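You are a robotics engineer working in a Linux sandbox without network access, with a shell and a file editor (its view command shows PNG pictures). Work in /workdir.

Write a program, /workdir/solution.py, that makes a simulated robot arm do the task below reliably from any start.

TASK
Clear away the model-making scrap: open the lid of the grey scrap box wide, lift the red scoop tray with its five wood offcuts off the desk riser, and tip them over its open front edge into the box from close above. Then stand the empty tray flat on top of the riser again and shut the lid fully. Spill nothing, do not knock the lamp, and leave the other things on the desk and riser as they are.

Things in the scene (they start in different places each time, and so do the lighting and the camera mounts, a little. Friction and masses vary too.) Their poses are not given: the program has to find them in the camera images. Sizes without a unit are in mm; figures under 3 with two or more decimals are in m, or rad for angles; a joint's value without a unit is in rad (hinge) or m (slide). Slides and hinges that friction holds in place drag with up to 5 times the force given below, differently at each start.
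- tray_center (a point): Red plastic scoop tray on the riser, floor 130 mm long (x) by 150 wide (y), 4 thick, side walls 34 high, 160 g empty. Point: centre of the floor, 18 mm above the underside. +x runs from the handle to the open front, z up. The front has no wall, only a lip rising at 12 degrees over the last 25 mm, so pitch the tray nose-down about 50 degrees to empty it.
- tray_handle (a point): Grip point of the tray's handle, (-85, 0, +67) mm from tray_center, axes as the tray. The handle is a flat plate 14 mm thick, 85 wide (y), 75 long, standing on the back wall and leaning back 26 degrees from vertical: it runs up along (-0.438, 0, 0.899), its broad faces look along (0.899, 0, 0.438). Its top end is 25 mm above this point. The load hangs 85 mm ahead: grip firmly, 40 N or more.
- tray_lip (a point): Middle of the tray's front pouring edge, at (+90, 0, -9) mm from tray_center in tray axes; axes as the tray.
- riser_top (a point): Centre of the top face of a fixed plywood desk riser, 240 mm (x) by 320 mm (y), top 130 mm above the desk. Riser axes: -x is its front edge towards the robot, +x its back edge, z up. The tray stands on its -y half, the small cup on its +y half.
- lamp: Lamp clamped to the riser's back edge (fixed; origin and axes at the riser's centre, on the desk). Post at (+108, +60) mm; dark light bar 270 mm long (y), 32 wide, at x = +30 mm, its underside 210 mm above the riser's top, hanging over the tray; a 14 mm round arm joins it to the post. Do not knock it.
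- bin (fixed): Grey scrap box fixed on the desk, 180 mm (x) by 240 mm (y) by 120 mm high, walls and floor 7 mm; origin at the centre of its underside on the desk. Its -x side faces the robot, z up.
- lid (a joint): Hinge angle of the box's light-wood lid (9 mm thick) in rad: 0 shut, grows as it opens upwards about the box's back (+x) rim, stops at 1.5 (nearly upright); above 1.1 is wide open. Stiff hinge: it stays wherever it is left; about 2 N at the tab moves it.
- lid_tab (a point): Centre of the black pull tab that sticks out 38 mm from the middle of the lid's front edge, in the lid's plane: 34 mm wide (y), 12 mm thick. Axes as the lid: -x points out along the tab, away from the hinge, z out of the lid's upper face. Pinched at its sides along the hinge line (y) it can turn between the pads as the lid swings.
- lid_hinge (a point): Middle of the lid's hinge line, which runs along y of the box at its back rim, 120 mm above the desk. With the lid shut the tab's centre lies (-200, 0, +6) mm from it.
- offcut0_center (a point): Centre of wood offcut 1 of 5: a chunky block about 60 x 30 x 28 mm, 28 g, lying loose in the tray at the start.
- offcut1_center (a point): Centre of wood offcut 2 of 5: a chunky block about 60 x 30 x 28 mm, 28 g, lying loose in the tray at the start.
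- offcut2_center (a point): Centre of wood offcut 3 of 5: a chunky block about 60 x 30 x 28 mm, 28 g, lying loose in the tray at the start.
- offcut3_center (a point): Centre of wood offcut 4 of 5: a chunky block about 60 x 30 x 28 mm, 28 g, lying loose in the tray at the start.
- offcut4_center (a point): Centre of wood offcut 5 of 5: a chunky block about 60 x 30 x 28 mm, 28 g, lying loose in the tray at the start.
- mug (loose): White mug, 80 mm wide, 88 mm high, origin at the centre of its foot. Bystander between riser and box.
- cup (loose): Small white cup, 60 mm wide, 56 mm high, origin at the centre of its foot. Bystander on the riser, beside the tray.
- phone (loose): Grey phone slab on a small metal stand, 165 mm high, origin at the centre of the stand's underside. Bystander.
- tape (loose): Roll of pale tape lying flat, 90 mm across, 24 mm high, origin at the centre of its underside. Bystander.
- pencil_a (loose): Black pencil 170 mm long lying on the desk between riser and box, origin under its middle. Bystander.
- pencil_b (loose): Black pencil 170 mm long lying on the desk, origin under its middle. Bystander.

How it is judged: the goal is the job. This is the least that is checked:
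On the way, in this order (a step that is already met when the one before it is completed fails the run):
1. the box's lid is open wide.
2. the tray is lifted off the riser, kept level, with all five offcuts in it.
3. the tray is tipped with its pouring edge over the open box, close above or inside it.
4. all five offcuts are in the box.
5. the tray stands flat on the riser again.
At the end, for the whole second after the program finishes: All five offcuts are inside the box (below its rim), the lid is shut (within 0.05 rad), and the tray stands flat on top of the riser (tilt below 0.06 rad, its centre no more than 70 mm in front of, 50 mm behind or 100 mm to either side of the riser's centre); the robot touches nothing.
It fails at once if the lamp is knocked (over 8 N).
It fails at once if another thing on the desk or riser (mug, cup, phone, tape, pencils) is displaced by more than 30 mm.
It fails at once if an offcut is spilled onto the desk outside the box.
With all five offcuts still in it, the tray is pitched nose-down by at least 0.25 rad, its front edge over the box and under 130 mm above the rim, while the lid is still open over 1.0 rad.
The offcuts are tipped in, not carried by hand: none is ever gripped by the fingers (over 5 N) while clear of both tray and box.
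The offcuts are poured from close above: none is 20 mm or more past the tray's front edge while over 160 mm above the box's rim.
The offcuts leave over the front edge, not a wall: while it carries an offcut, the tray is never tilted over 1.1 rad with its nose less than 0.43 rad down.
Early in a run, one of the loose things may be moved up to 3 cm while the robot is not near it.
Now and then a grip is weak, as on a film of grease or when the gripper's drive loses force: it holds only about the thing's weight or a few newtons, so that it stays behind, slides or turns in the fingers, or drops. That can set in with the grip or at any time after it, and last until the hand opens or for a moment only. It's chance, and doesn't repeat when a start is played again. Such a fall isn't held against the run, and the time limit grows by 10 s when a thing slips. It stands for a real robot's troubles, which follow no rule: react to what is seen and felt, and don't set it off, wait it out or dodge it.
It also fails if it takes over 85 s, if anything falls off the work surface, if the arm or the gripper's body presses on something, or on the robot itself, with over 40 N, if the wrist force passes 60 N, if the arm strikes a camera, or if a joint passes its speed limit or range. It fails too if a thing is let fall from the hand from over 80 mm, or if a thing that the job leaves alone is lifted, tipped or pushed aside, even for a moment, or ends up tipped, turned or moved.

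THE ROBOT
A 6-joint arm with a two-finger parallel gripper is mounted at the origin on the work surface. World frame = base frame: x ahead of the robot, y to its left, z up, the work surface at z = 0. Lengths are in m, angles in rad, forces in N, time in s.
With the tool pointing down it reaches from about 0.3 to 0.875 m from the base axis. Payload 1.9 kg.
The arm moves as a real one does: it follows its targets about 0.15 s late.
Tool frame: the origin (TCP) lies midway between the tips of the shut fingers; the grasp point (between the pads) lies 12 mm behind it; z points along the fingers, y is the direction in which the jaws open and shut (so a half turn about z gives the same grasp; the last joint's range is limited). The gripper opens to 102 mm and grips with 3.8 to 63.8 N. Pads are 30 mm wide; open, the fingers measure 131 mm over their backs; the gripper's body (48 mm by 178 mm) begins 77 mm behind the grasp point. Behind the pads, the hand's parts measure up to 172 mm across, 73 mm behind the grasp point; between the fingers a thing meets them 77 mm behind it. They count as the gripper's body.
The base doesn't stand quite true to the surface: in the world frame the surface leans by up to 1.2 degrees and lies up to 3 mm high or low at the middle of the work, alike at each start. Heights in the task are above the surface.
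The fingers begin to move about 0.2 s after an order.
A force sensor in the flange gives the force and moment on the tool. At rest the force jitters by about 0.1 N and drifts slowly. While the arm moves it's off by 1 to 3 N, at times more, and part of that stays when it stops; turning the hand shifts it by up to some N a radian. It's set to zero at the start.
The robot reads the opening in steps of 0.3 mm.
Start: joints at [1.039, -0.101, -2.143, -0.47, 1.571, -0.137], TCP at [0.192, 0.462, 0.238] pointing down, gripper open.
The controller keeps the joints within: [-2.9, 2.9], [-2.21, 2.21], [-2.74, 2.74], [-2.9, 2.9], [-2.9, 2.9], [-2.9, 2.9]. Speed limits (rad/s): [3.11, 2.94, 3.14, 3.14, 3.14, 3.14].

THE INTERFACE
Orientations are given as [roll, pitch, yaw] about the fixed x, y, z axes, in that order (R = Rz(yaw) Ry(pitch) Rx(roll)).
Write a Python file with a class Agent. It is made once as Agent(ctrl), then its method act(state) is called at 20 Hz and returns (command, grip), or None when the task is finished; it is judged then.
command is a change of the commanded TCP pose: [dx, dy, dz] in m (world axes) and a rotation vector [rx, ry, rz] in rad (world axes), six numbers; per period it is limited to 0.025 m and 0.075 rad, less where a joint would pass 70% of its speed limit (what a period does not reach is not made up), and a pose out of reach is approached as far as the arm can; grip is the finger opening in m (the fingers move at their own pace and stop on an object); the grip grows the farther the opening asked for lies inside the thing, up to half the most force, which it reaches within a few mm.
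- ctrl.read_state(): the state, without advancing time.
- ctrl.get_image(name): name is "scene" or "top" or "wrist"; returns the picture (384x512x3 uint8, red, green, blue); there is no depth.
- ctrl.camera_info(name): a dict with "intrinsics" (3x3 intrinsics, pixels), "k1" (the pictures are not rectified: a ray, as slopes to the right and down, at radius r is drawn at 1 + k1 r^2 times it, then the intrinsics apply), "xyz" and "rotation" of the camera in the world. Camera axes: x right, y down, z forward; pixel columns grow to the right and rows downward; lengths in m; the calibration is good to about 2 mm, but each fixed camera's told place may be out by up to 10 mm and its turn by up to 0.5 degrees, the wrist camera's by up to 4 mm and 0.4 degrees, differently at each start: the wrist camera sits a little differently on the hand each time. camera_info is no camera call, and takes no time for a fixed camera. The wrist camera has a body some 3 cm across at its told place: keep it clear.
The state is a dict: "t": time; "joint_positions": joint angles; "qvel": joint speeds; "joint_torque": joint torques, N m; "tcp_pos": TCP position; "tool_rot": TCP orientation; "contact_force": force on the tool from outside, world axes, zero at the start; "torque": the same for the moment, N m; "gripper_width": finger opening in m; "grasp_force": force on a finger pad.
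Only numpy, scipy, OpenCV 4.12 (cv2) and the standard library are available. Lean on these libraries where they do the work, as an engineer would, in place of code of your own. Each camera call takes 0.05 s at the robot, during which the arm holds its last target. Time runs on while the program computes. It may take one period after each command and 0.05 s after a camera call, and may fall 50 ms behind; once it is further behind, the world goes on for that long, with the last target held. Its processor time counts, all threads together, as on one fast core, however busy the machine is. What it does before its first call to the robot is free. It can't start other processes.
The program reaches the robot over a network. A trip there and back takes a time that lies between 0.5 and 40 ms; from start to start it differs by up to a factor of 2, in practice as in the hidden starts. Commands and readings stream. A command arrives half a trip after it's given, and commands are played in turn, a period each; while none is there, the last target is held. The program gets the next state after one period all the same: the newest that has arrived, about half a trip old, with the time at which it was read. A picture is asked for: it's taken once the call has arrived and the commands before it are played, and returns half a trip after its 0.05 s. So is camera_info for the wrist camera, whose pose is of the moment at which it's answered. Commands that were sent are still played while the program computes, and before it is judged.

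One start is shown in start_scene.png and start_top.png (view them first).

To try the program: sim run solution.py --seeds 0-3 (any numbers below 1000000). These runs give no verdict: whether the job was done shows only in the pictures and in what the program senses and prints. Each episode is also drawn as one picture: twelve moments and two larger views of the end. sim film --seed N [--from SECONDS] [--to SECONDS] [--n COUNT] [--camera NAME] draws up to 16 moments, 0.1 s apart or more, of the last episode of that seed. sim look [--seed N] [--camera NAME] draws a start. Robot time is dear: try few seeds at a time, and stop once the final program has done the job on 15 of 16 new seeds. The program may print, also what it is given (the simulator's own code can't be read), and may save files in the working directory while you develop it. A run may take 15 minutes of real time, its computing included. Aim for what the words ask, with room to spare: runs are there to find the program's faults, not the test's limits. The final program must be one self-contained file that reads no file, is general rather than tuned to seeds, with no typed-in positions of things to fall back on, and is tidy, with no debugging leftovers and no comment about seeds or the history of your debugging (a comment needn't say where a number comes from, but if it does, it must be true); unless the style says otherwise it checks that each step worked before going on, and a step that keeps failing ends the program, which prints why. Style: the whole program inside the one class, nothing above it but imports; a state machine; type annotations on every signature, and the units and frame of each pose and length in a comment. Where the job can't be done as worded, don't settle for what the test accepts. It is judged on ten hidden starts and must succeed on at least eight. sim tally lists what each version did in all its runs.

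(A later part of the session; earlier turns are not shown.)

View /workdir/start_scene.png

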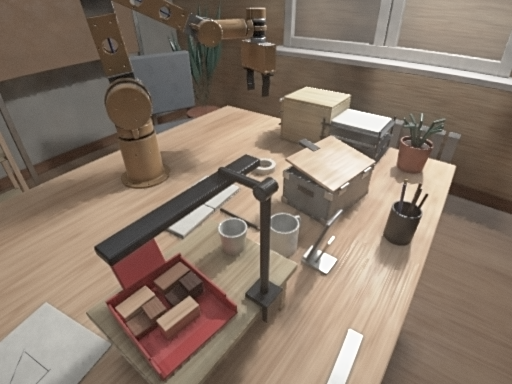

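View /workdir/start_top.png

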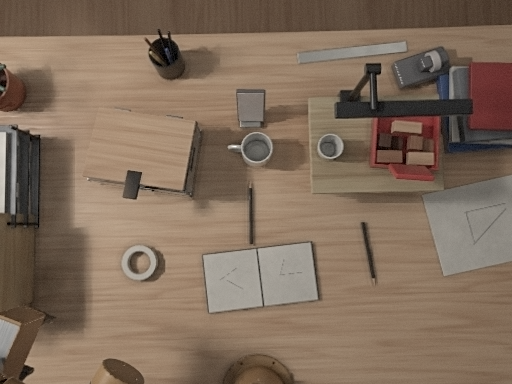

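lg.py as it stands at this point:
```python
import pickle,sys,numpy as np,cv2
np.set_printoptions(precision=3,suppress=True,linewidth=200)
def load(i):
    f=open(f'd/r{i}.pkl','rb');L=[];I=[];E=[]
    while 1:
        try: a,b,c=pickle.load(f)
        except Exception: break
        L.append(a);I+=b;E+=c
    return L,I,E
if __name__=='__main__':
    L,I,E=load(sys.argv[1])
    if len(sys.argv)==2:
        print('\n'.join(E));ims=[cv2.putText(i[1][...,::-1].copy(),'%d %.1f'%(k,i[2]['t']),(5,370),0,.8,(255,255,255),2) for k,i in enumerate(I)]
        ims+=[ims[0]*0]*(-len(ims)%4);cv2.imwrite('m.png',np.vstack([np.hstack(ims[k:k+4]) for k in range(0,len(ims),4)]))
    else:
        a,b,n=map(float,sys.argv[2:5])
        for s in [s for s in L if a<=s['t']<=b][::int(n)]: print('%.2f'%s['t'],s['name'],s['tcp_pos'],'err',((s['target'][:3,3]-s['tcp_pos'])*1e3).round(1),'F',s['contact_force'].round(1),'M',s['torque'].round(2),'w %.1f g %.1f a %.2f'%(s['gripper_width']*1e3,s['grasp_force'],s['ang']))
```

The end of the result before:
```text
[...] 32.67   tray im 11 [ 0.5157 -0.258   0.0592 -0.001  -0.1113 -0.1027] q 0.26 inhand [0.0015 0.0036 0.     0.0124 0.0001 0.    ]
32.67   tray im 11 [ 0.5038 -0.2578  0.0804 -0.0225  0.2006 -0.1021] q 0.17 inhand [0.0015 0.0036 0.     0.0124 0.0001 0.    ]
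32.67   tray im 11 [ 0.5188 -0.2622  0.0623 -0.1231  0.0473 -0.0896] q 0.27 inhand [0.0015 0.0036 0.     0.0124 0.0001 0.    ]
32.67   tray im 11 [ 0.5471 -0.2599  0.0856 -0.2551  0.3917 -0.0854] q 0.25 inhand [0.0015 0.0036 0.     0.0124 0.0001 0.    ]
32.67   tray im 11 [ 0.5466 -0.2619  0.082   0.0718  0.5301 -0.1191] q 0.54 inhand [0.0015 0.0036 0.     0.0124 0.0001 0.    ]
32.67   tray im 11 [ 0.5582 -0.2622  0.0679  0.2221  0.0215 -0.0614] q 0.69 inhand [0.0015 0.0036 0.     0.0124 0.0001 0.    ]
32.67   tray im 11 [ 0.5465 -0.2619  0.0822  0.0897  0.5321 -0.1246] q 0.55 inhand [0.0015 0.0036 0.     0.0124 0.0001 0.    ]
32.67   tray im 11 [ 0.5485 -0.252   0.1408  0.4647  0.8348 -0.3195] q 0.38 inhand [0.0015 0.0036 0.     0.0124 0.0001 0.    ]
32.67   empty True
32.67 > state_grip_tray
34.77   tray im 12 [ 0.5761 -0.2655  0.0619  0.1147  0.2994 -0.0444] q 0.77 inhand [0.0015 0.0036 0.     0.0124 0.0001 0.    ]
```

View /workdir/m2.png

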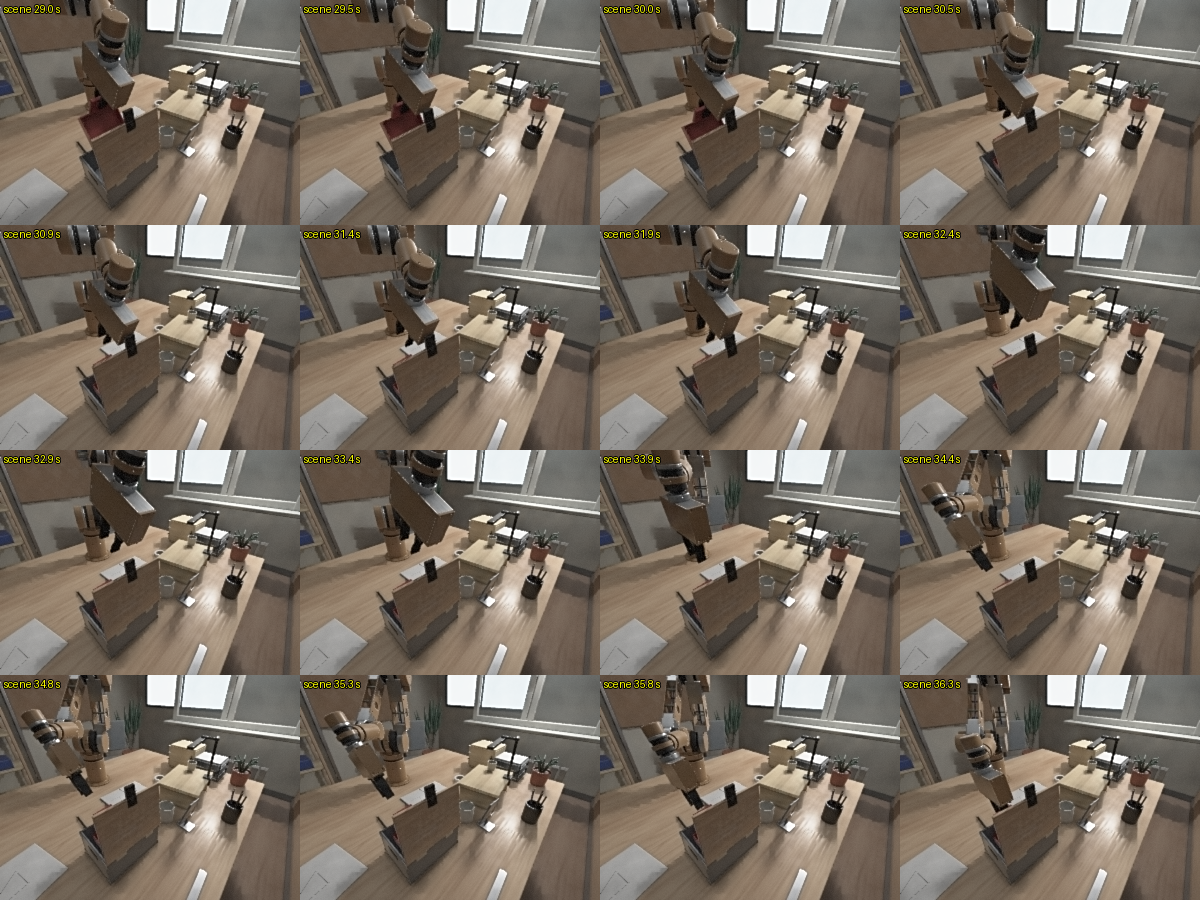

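```bash
cd /workdir; python3 lg.py 18972_2180 35.4 37 2; sim film --seed 44 --from 34.7 --to 36.3 --n 8 --camera wrist; cp $(ls -t pics/*|head -1) m2.png; python3 lg.py 18928_8467 | sed -n '18,50p' | cut -c1-150; python3 lg.py 18928_8467 43.5 49 4
```

View /workdir/m2.png

```text
35.41 grip_tray [ 0.452 -0.288  0.216] err [ 14.6   3.3 -13.9] F [-0.3 -1.5 -0.3] M [-0.15  0.38  0.02] w 50.0 g 0.0 a 1.41
35.51 grip_tray [ 0.459 -0.286  0.208] err [ 14.5   2.8 -13.6] F [-1.4 -2.1  0.1] M [-0.14  0.37  0.02] w 50.0 g 0.0 a 1.41
35.61 grip_tray [ 0.466 -0.284  0.201] err [ 14.5   2.7 -13.7] F [-1.8 -0.9 -1.4] M [-0.14  0.34  0.03] w 50.0 g 0.0 a 1.41
35.71 grip_tray [ 0.473 -0.282  0.195] err [ 14.5   2.8 -14. ] F [-1.3  0.2 -0.8] M [-0.13  0.31  0.02] w 50.0 g 0.0 a 1.41
35.81 grip_tray [ 0.479 -0.281  0.188] err [ 14.6   3.  -14.3] F [-2.  -1.5 -0.6] M [-0.12  0.29  0.03] w 50.0 g 0.0 a 1.41
35.91 grip_tray [ 0.486 -0.279  0.181] err [ 14.6   3.1 -14.4] F [-1.1 -0.2  0.5] M [-0.12  0.26  0.01] w 50.0 g 0.0 a 1.41
36.01 grip_tray [ 0.493 -0.278  0.174] err [ 14.6   3.2 -14.4] F [-1.  -0.2  1.2] M [-0.11  0.26  0.02] w 50.0 g 0.0 a 1.41
36.11 grip_tray [ 0.5   -0.276  0.167] err [ 14.3   3.3 -14.4] F [-1.1  0.3  1.1] M [-0.1   0.24  0.01] w 50.0 g 0.0 a 1.41
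36.21 grip_tray [ 0.508 -0.275  0.161] err [ 12.4   3.1 -13.1] F [-0.1 -1.   0.4] M [-0.1   0.19  0.02] w 50.0 g 0.0 a 1.41
picture: /workdir/pics/part_4_44.png
23.97 > state_carry_tray
27.40 > state_find_tray
27.40   tray im 10 [ 0.5671 -0.3306  0.1206  0.0762  0.4678 -0.1395] q 0.65 inhand [ 0.0013  0.0022  0.0001  0.0096 -0.0009 -0.0001]
27.40   tray im 10 [ 0.6056 -0.3418  0.0816 -0.2243  0.4648 -0.0706] q 0.33 inhand [ 0.0013  0.0022  0.0001  0.0096 -0.0009 -0.0001]
27.40   tray im 10 [ 0.5298 -0.3375  0.2385  0.0278  0.6721 -0.2471] q 0.28 inhand [ 0.0013  0.0022  0.0001  0.0096 -0.0009 -0.0001]
27.40   tray im 10 [ 0.5264 -0.3277  0.1336 -0.0231  0.0051 -0.135 ] q 0.85 inhand [ 0.0013  0.0022  0.0001  0.0096 -0.0009 -0.0001]
27.40   tray im 10 [ 0.5672 -0.3303  0.1199  0.091   0.4712 -0.1389] q 0.63 inhand [ 0.0013  0.0022  0.0001  0.0096 -0.0009 -0.0001]
27.40   tray im 10 [ 0.5819 -0.3329  0.1307  0.1649  0.717  -0.1498] q 0.38 inhand [ 0.0013  0.0022  0.0001  0.0096 -0.0009 -0.0001]
27.40   tray im 10 [ 0.5265 -0.3277  0.1334 -0.0228  0.0043 -0.135 ] q 0.86 inhand [ 0.0013  0.0022  0.0001  0.0096 -0.0009 -0.0001]
27.40   tray im 10 [ 0.5264 -0.3277  0.1334 -0.0223  0.0048 -0.1348] q 0.85 inhand [ 0.0013  0.0022  0.0001  0.0096 -0.0009 -0.0001]
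27.40   tray im 10 [ 0.5596 -0.347   0.1303 -0.2315  0.4881 -0.3598] q 0.43 inhand [ 0.0013  0.0022  0.0001  0.0096 -0.0009 -0.0001]
27.40   tray im 10 [ 0.5264 -0.3277  0.1335 -0.0218  0.0048 -0.1349] q 0.85 inhand [ 0.0013  0.0022  0.0001  0.0096 -0.0009 -0.0001]
27.40   tray im 10 [ 0.526  -0.3274  0.1343 -0.0133  0.0055 -0.1342] q 0.83 inhand [ 0.0013  0.0022  0.0001  0.0096 -0.0009 -0.0001]
27.40   tray im 10 [ 0.4594 -0.3184  0.096   0.0868  1.3283 -0.1106] q 0.39 inhand [ 0.0013  0.0022  0.0001  0.0096 -0.0009 -0.0001]
27.40   empty False
27.40 > state_grip_tray
28.77   tray im 11 [ 0.5259 -0.3276  0.1332 -0.0222  0.0091 -0.1371] q 0.84 inhand [ 0.0013  0.0022  0.0001  0.0096 -0.0009 -0.0001]
31.06 > state_lift_tray
31.91   tray im 12 [ 0.5203 -0.3262  0.1524  0.0075  0.0138 -0.1304] q 0.80 inhand [-0.0004  0.0005  0.0011  0.0295  0.0062  0.0084]
31.91 > state_carry_tray
33.03   tray im 13 [ 0.5226 -0.3265  0.2187 -0.0027  0.0012 -0.0996] q 0.75 inhand [-0.      0.0003  0.0013  0.0259  0.0059  0.0092]
35.87   tray im 14 [ 0.5314  0.2851  0.2245  0.0214  0.0017 -0.1932] q 0.76 inhand [-0.0016  0.0026  0.0053  0.0454  0.0105  0.0126]
35.87 > state_pour
39.29   tray im 15 [ 0.5317  0.2816  0.1928  0.0806  0.9577 -0.1624] q 0.83 inhand [-0.0008  0.0008  0.0031  0.0245  0.0105  0.0183]
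39.29   empty True
41.07 > state_return_tray
43.87   tray im 16 [ 0.5229 -0.326   0.2196 -0.008   0.0029 -0.1074] q 0.85 inhand [-0.0007  0.0001  0.0019  0.0178  0.0141  0.0098]
45.10   tray im 17 [ 0.5577 -0.3302  0.1498 -0.0019 -0.001  -0.0991] q 0.96 inhand [-0.0004  0.0003  0.0009  0.0189  0.0113  0.0112]
48.77 > state_check_tray
48.77   tray im 18 [ 0.5592 -0.3313  0.1328 -0.0204 -0.003  -0.1051] q 0.96 inhand [ 0.0013  0.0022  0.0001  0.0096 -0.0009 -0.0001]
48.77   empty True
52.01   lid im 19 [ 0.7192  0.2476  0.1213  0.0052 -0.0004 -0.1963] ang 1.435 q 0.49
52.01 > state_shut_lid
43.52 return_tray [ 0.448 -0.3    0.28 ] err [  0.9 -17.6  -0.3] F [-0.4 -1.1 -2.2] M [-0.03  0.61 -0.07] w 14.0 g 31.9 a 1.43
43.72 return_tray [ 0.448 -0.315  0.28 ] err [ 0.8 -1.9  0.2] F [ 0.1 -0.8 -1.2] M [ 0.04  0.61 -0.02] w 14.0 g 31.9 a 1.43
44.00 return_tray [ 0.449 -0.316  0.28 ] err [ 0.2 -1.1 -1. ] F [ 0.1 -0.5 -2. ] M [0.06 0.6  0.  ] w 14.0 g 31.9 a 1.43
44.20 return_tray [ 0.45  -0.317  0.278] err [  7.1  -1.  -13.6] F [-0.8 -1.  -1.9] M [0.07 0.62 0.02] w 14.0 g 31.9 a 1.43
44.40 return_tray [ 0.457 -0.319  0.266] err [ 13.8  -0.2 -29.2] F [ 0.1 -1.3 -1.4] M [0.06 0.6  0.  ] w 14.0 g 31.9 a 1.43
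44.60 return_tray [ 0.469 -0.32   0.237] err [ 12.3  -0.8 -22.2] F [ 0.5 -1.9 -1.9] M [0.04 0.6  0.  ] w 14.0 g 31.9 a 1.43
44.80 return_tray [ 0.479 -0.32   0.214] err [ 4.2 -0.6 -2.7] F [ 0.5 -0.5 -2.2] M [0.06 0.61 0.  ] w 14.0 g 31.9 a 1.43
45.00 return_tray [ 0.483 -0.321  0.21 ] err [0.8 0.  0.4] F [-0.4 -0.4 -1.7] M [0.07 0.61 0.  ] w 14.0 g 31.9 a 1.43
45.27 return_tray [ 0.484 -0.321  0.211] err [ 0.2  0.2 -1.9] F [-0.1 -0.8 -1.8] M [0.05 0.6  0.  ] w 14.0 g 31.9 a 1.43
45.48 return_tray [ 0.484 -0.321  0.21 ] err [-0.3  0.4 -6.5] F [-0.  -0.6 -1.4] M [0.05 0.6  0.  ] w 14.0 g 31.9 a 1.43
45.67 return_tray [ 0.484 -0.321  0.204] err [-0.   0.2 -1.7] F [ 0.5 -0.6 -2.2] M [ 0.05  0.59 -0.  ] w 14.0 g 31.9 a 1.43
45.88 return_tray [ 0.483 -0.321  0.202] err [ 0.1 -0.   0.4] F [-0.1 -0.4 -1.1] M [ 0.07  0.59 -0.  ] w 14.0 g 31.9 a 1.43
46.08 return_tray [ 0.483 -0.321  0.202] err [ 0.1  0.  -0.4] F [-0.  -0.3 -1.6] M [0.06 0.6  0.  ] w 14.0 g 31.9 a 1.43
46.27 return_tray [ 0.483 -0.321  0.201] err [ 0.1  0.1 -1.8] F [-0.  -1.  -1.2] M [0.07 0.61 0.01] w 14.0 g 31.9 a 1.43
46.48 return_tray [ 0.483 -0.321  0.199] err [ 0.2 -0.  -1.6] F [-0.  -0.8 -1.4] M [0.08 0.62 0.01] w 14.0 g 31.9 a 1.43
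46.67 return_tray [ 0.483 -0.321  0.198] err [ 0.   0.1 -2. ] F [-1.  -0.5  0.6] M [0.08 0.52 0.  ] w 14.0 g 31.9 a 1.43
46.88 return_tray [ 0.484 -0.321  0.197] err [-0.3  0.3  0. ] F [-2.9  0.6  6. ] M [0.46 0.47 0.2 ] w 14.0 g 31.9 a 1.43
47.08 return_tray [ 0.484 -0.321  0.197] err [-0.3  0.2  0. ] F [-1.  -0.5  3.4] M [0.18 0.3  0.08] w 14.0 g 31.9 a 1.43
47.27 return_tray [ 0.483 -0.321  0.197] err [ 0.3 -0.   0.8] F [-0.2 -0.5 -0.4] M [0.03 0.4  0.  ] w 41.0 g 0.0 a 1.43
47.48 return_tray [ 0.483 -0.321  0.197] err [ 0.3 -0.1  0.7] F [ 0.  -1.3 -0.3] M [0.01 0.39 0.01] w 50.0 g 0.0 a 1.43
47.67 return_tray [ 0.483 -0.321  0.197] err [-2.8  0.4  7.1] F [-0.4 -1.  -0.4] M [0.01 0.4  0.  ] w 50.0 g 0.0 a 1.43
47.88 return_tray [ 0.48  -0.319  0.202] err [-13.8   0.8  30.8] F [ 0.7 -1.5 -1.9] M [0.01 0.39 0.  ] w 50.0 g 0.0 a 1.43
48.08 return_tray [ 0.467 -0.317  0.231] err [-18.3   2.   38.1] F [-0.7 -0.9 -1.3] M [ 0.03  0.39 -0.01] w 50.0 g 0.0 a 1.43
48.27 return_tray [ 0.45  -0.315  0.267] err [-13.4   1.7  25.6] F [ 0.7 -1.   0.4] M [ 0.01  0.38 -0.  ] w 50.0 g 0.0 a 1.43
48.48 return_tray [ 0.438 -0.313  0.292] err [-2.8 -0.   3.4] F [ 0.3 -1.  -0.9] M [ 0.01  0.37 -0.01] w 50.0 g 0.0 a 1.43
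48.67 return_tray [ 0.435 -0.313  0.295] err [-0.1 -0.6  1.3] F [ 0.3 -0.7  0. ] M [ 0.03  0.39 -0.  ] w 50.0 g 0.0 a 1.43
48.96 check_tray [ 0.435 -0.313  0.294] err [0.5 4.7 2.1] F [ 0.2 -0.6 -0.2] M [ 0.02  0.37 -0.01] w 50.0 g 0.0 a 1.43
```

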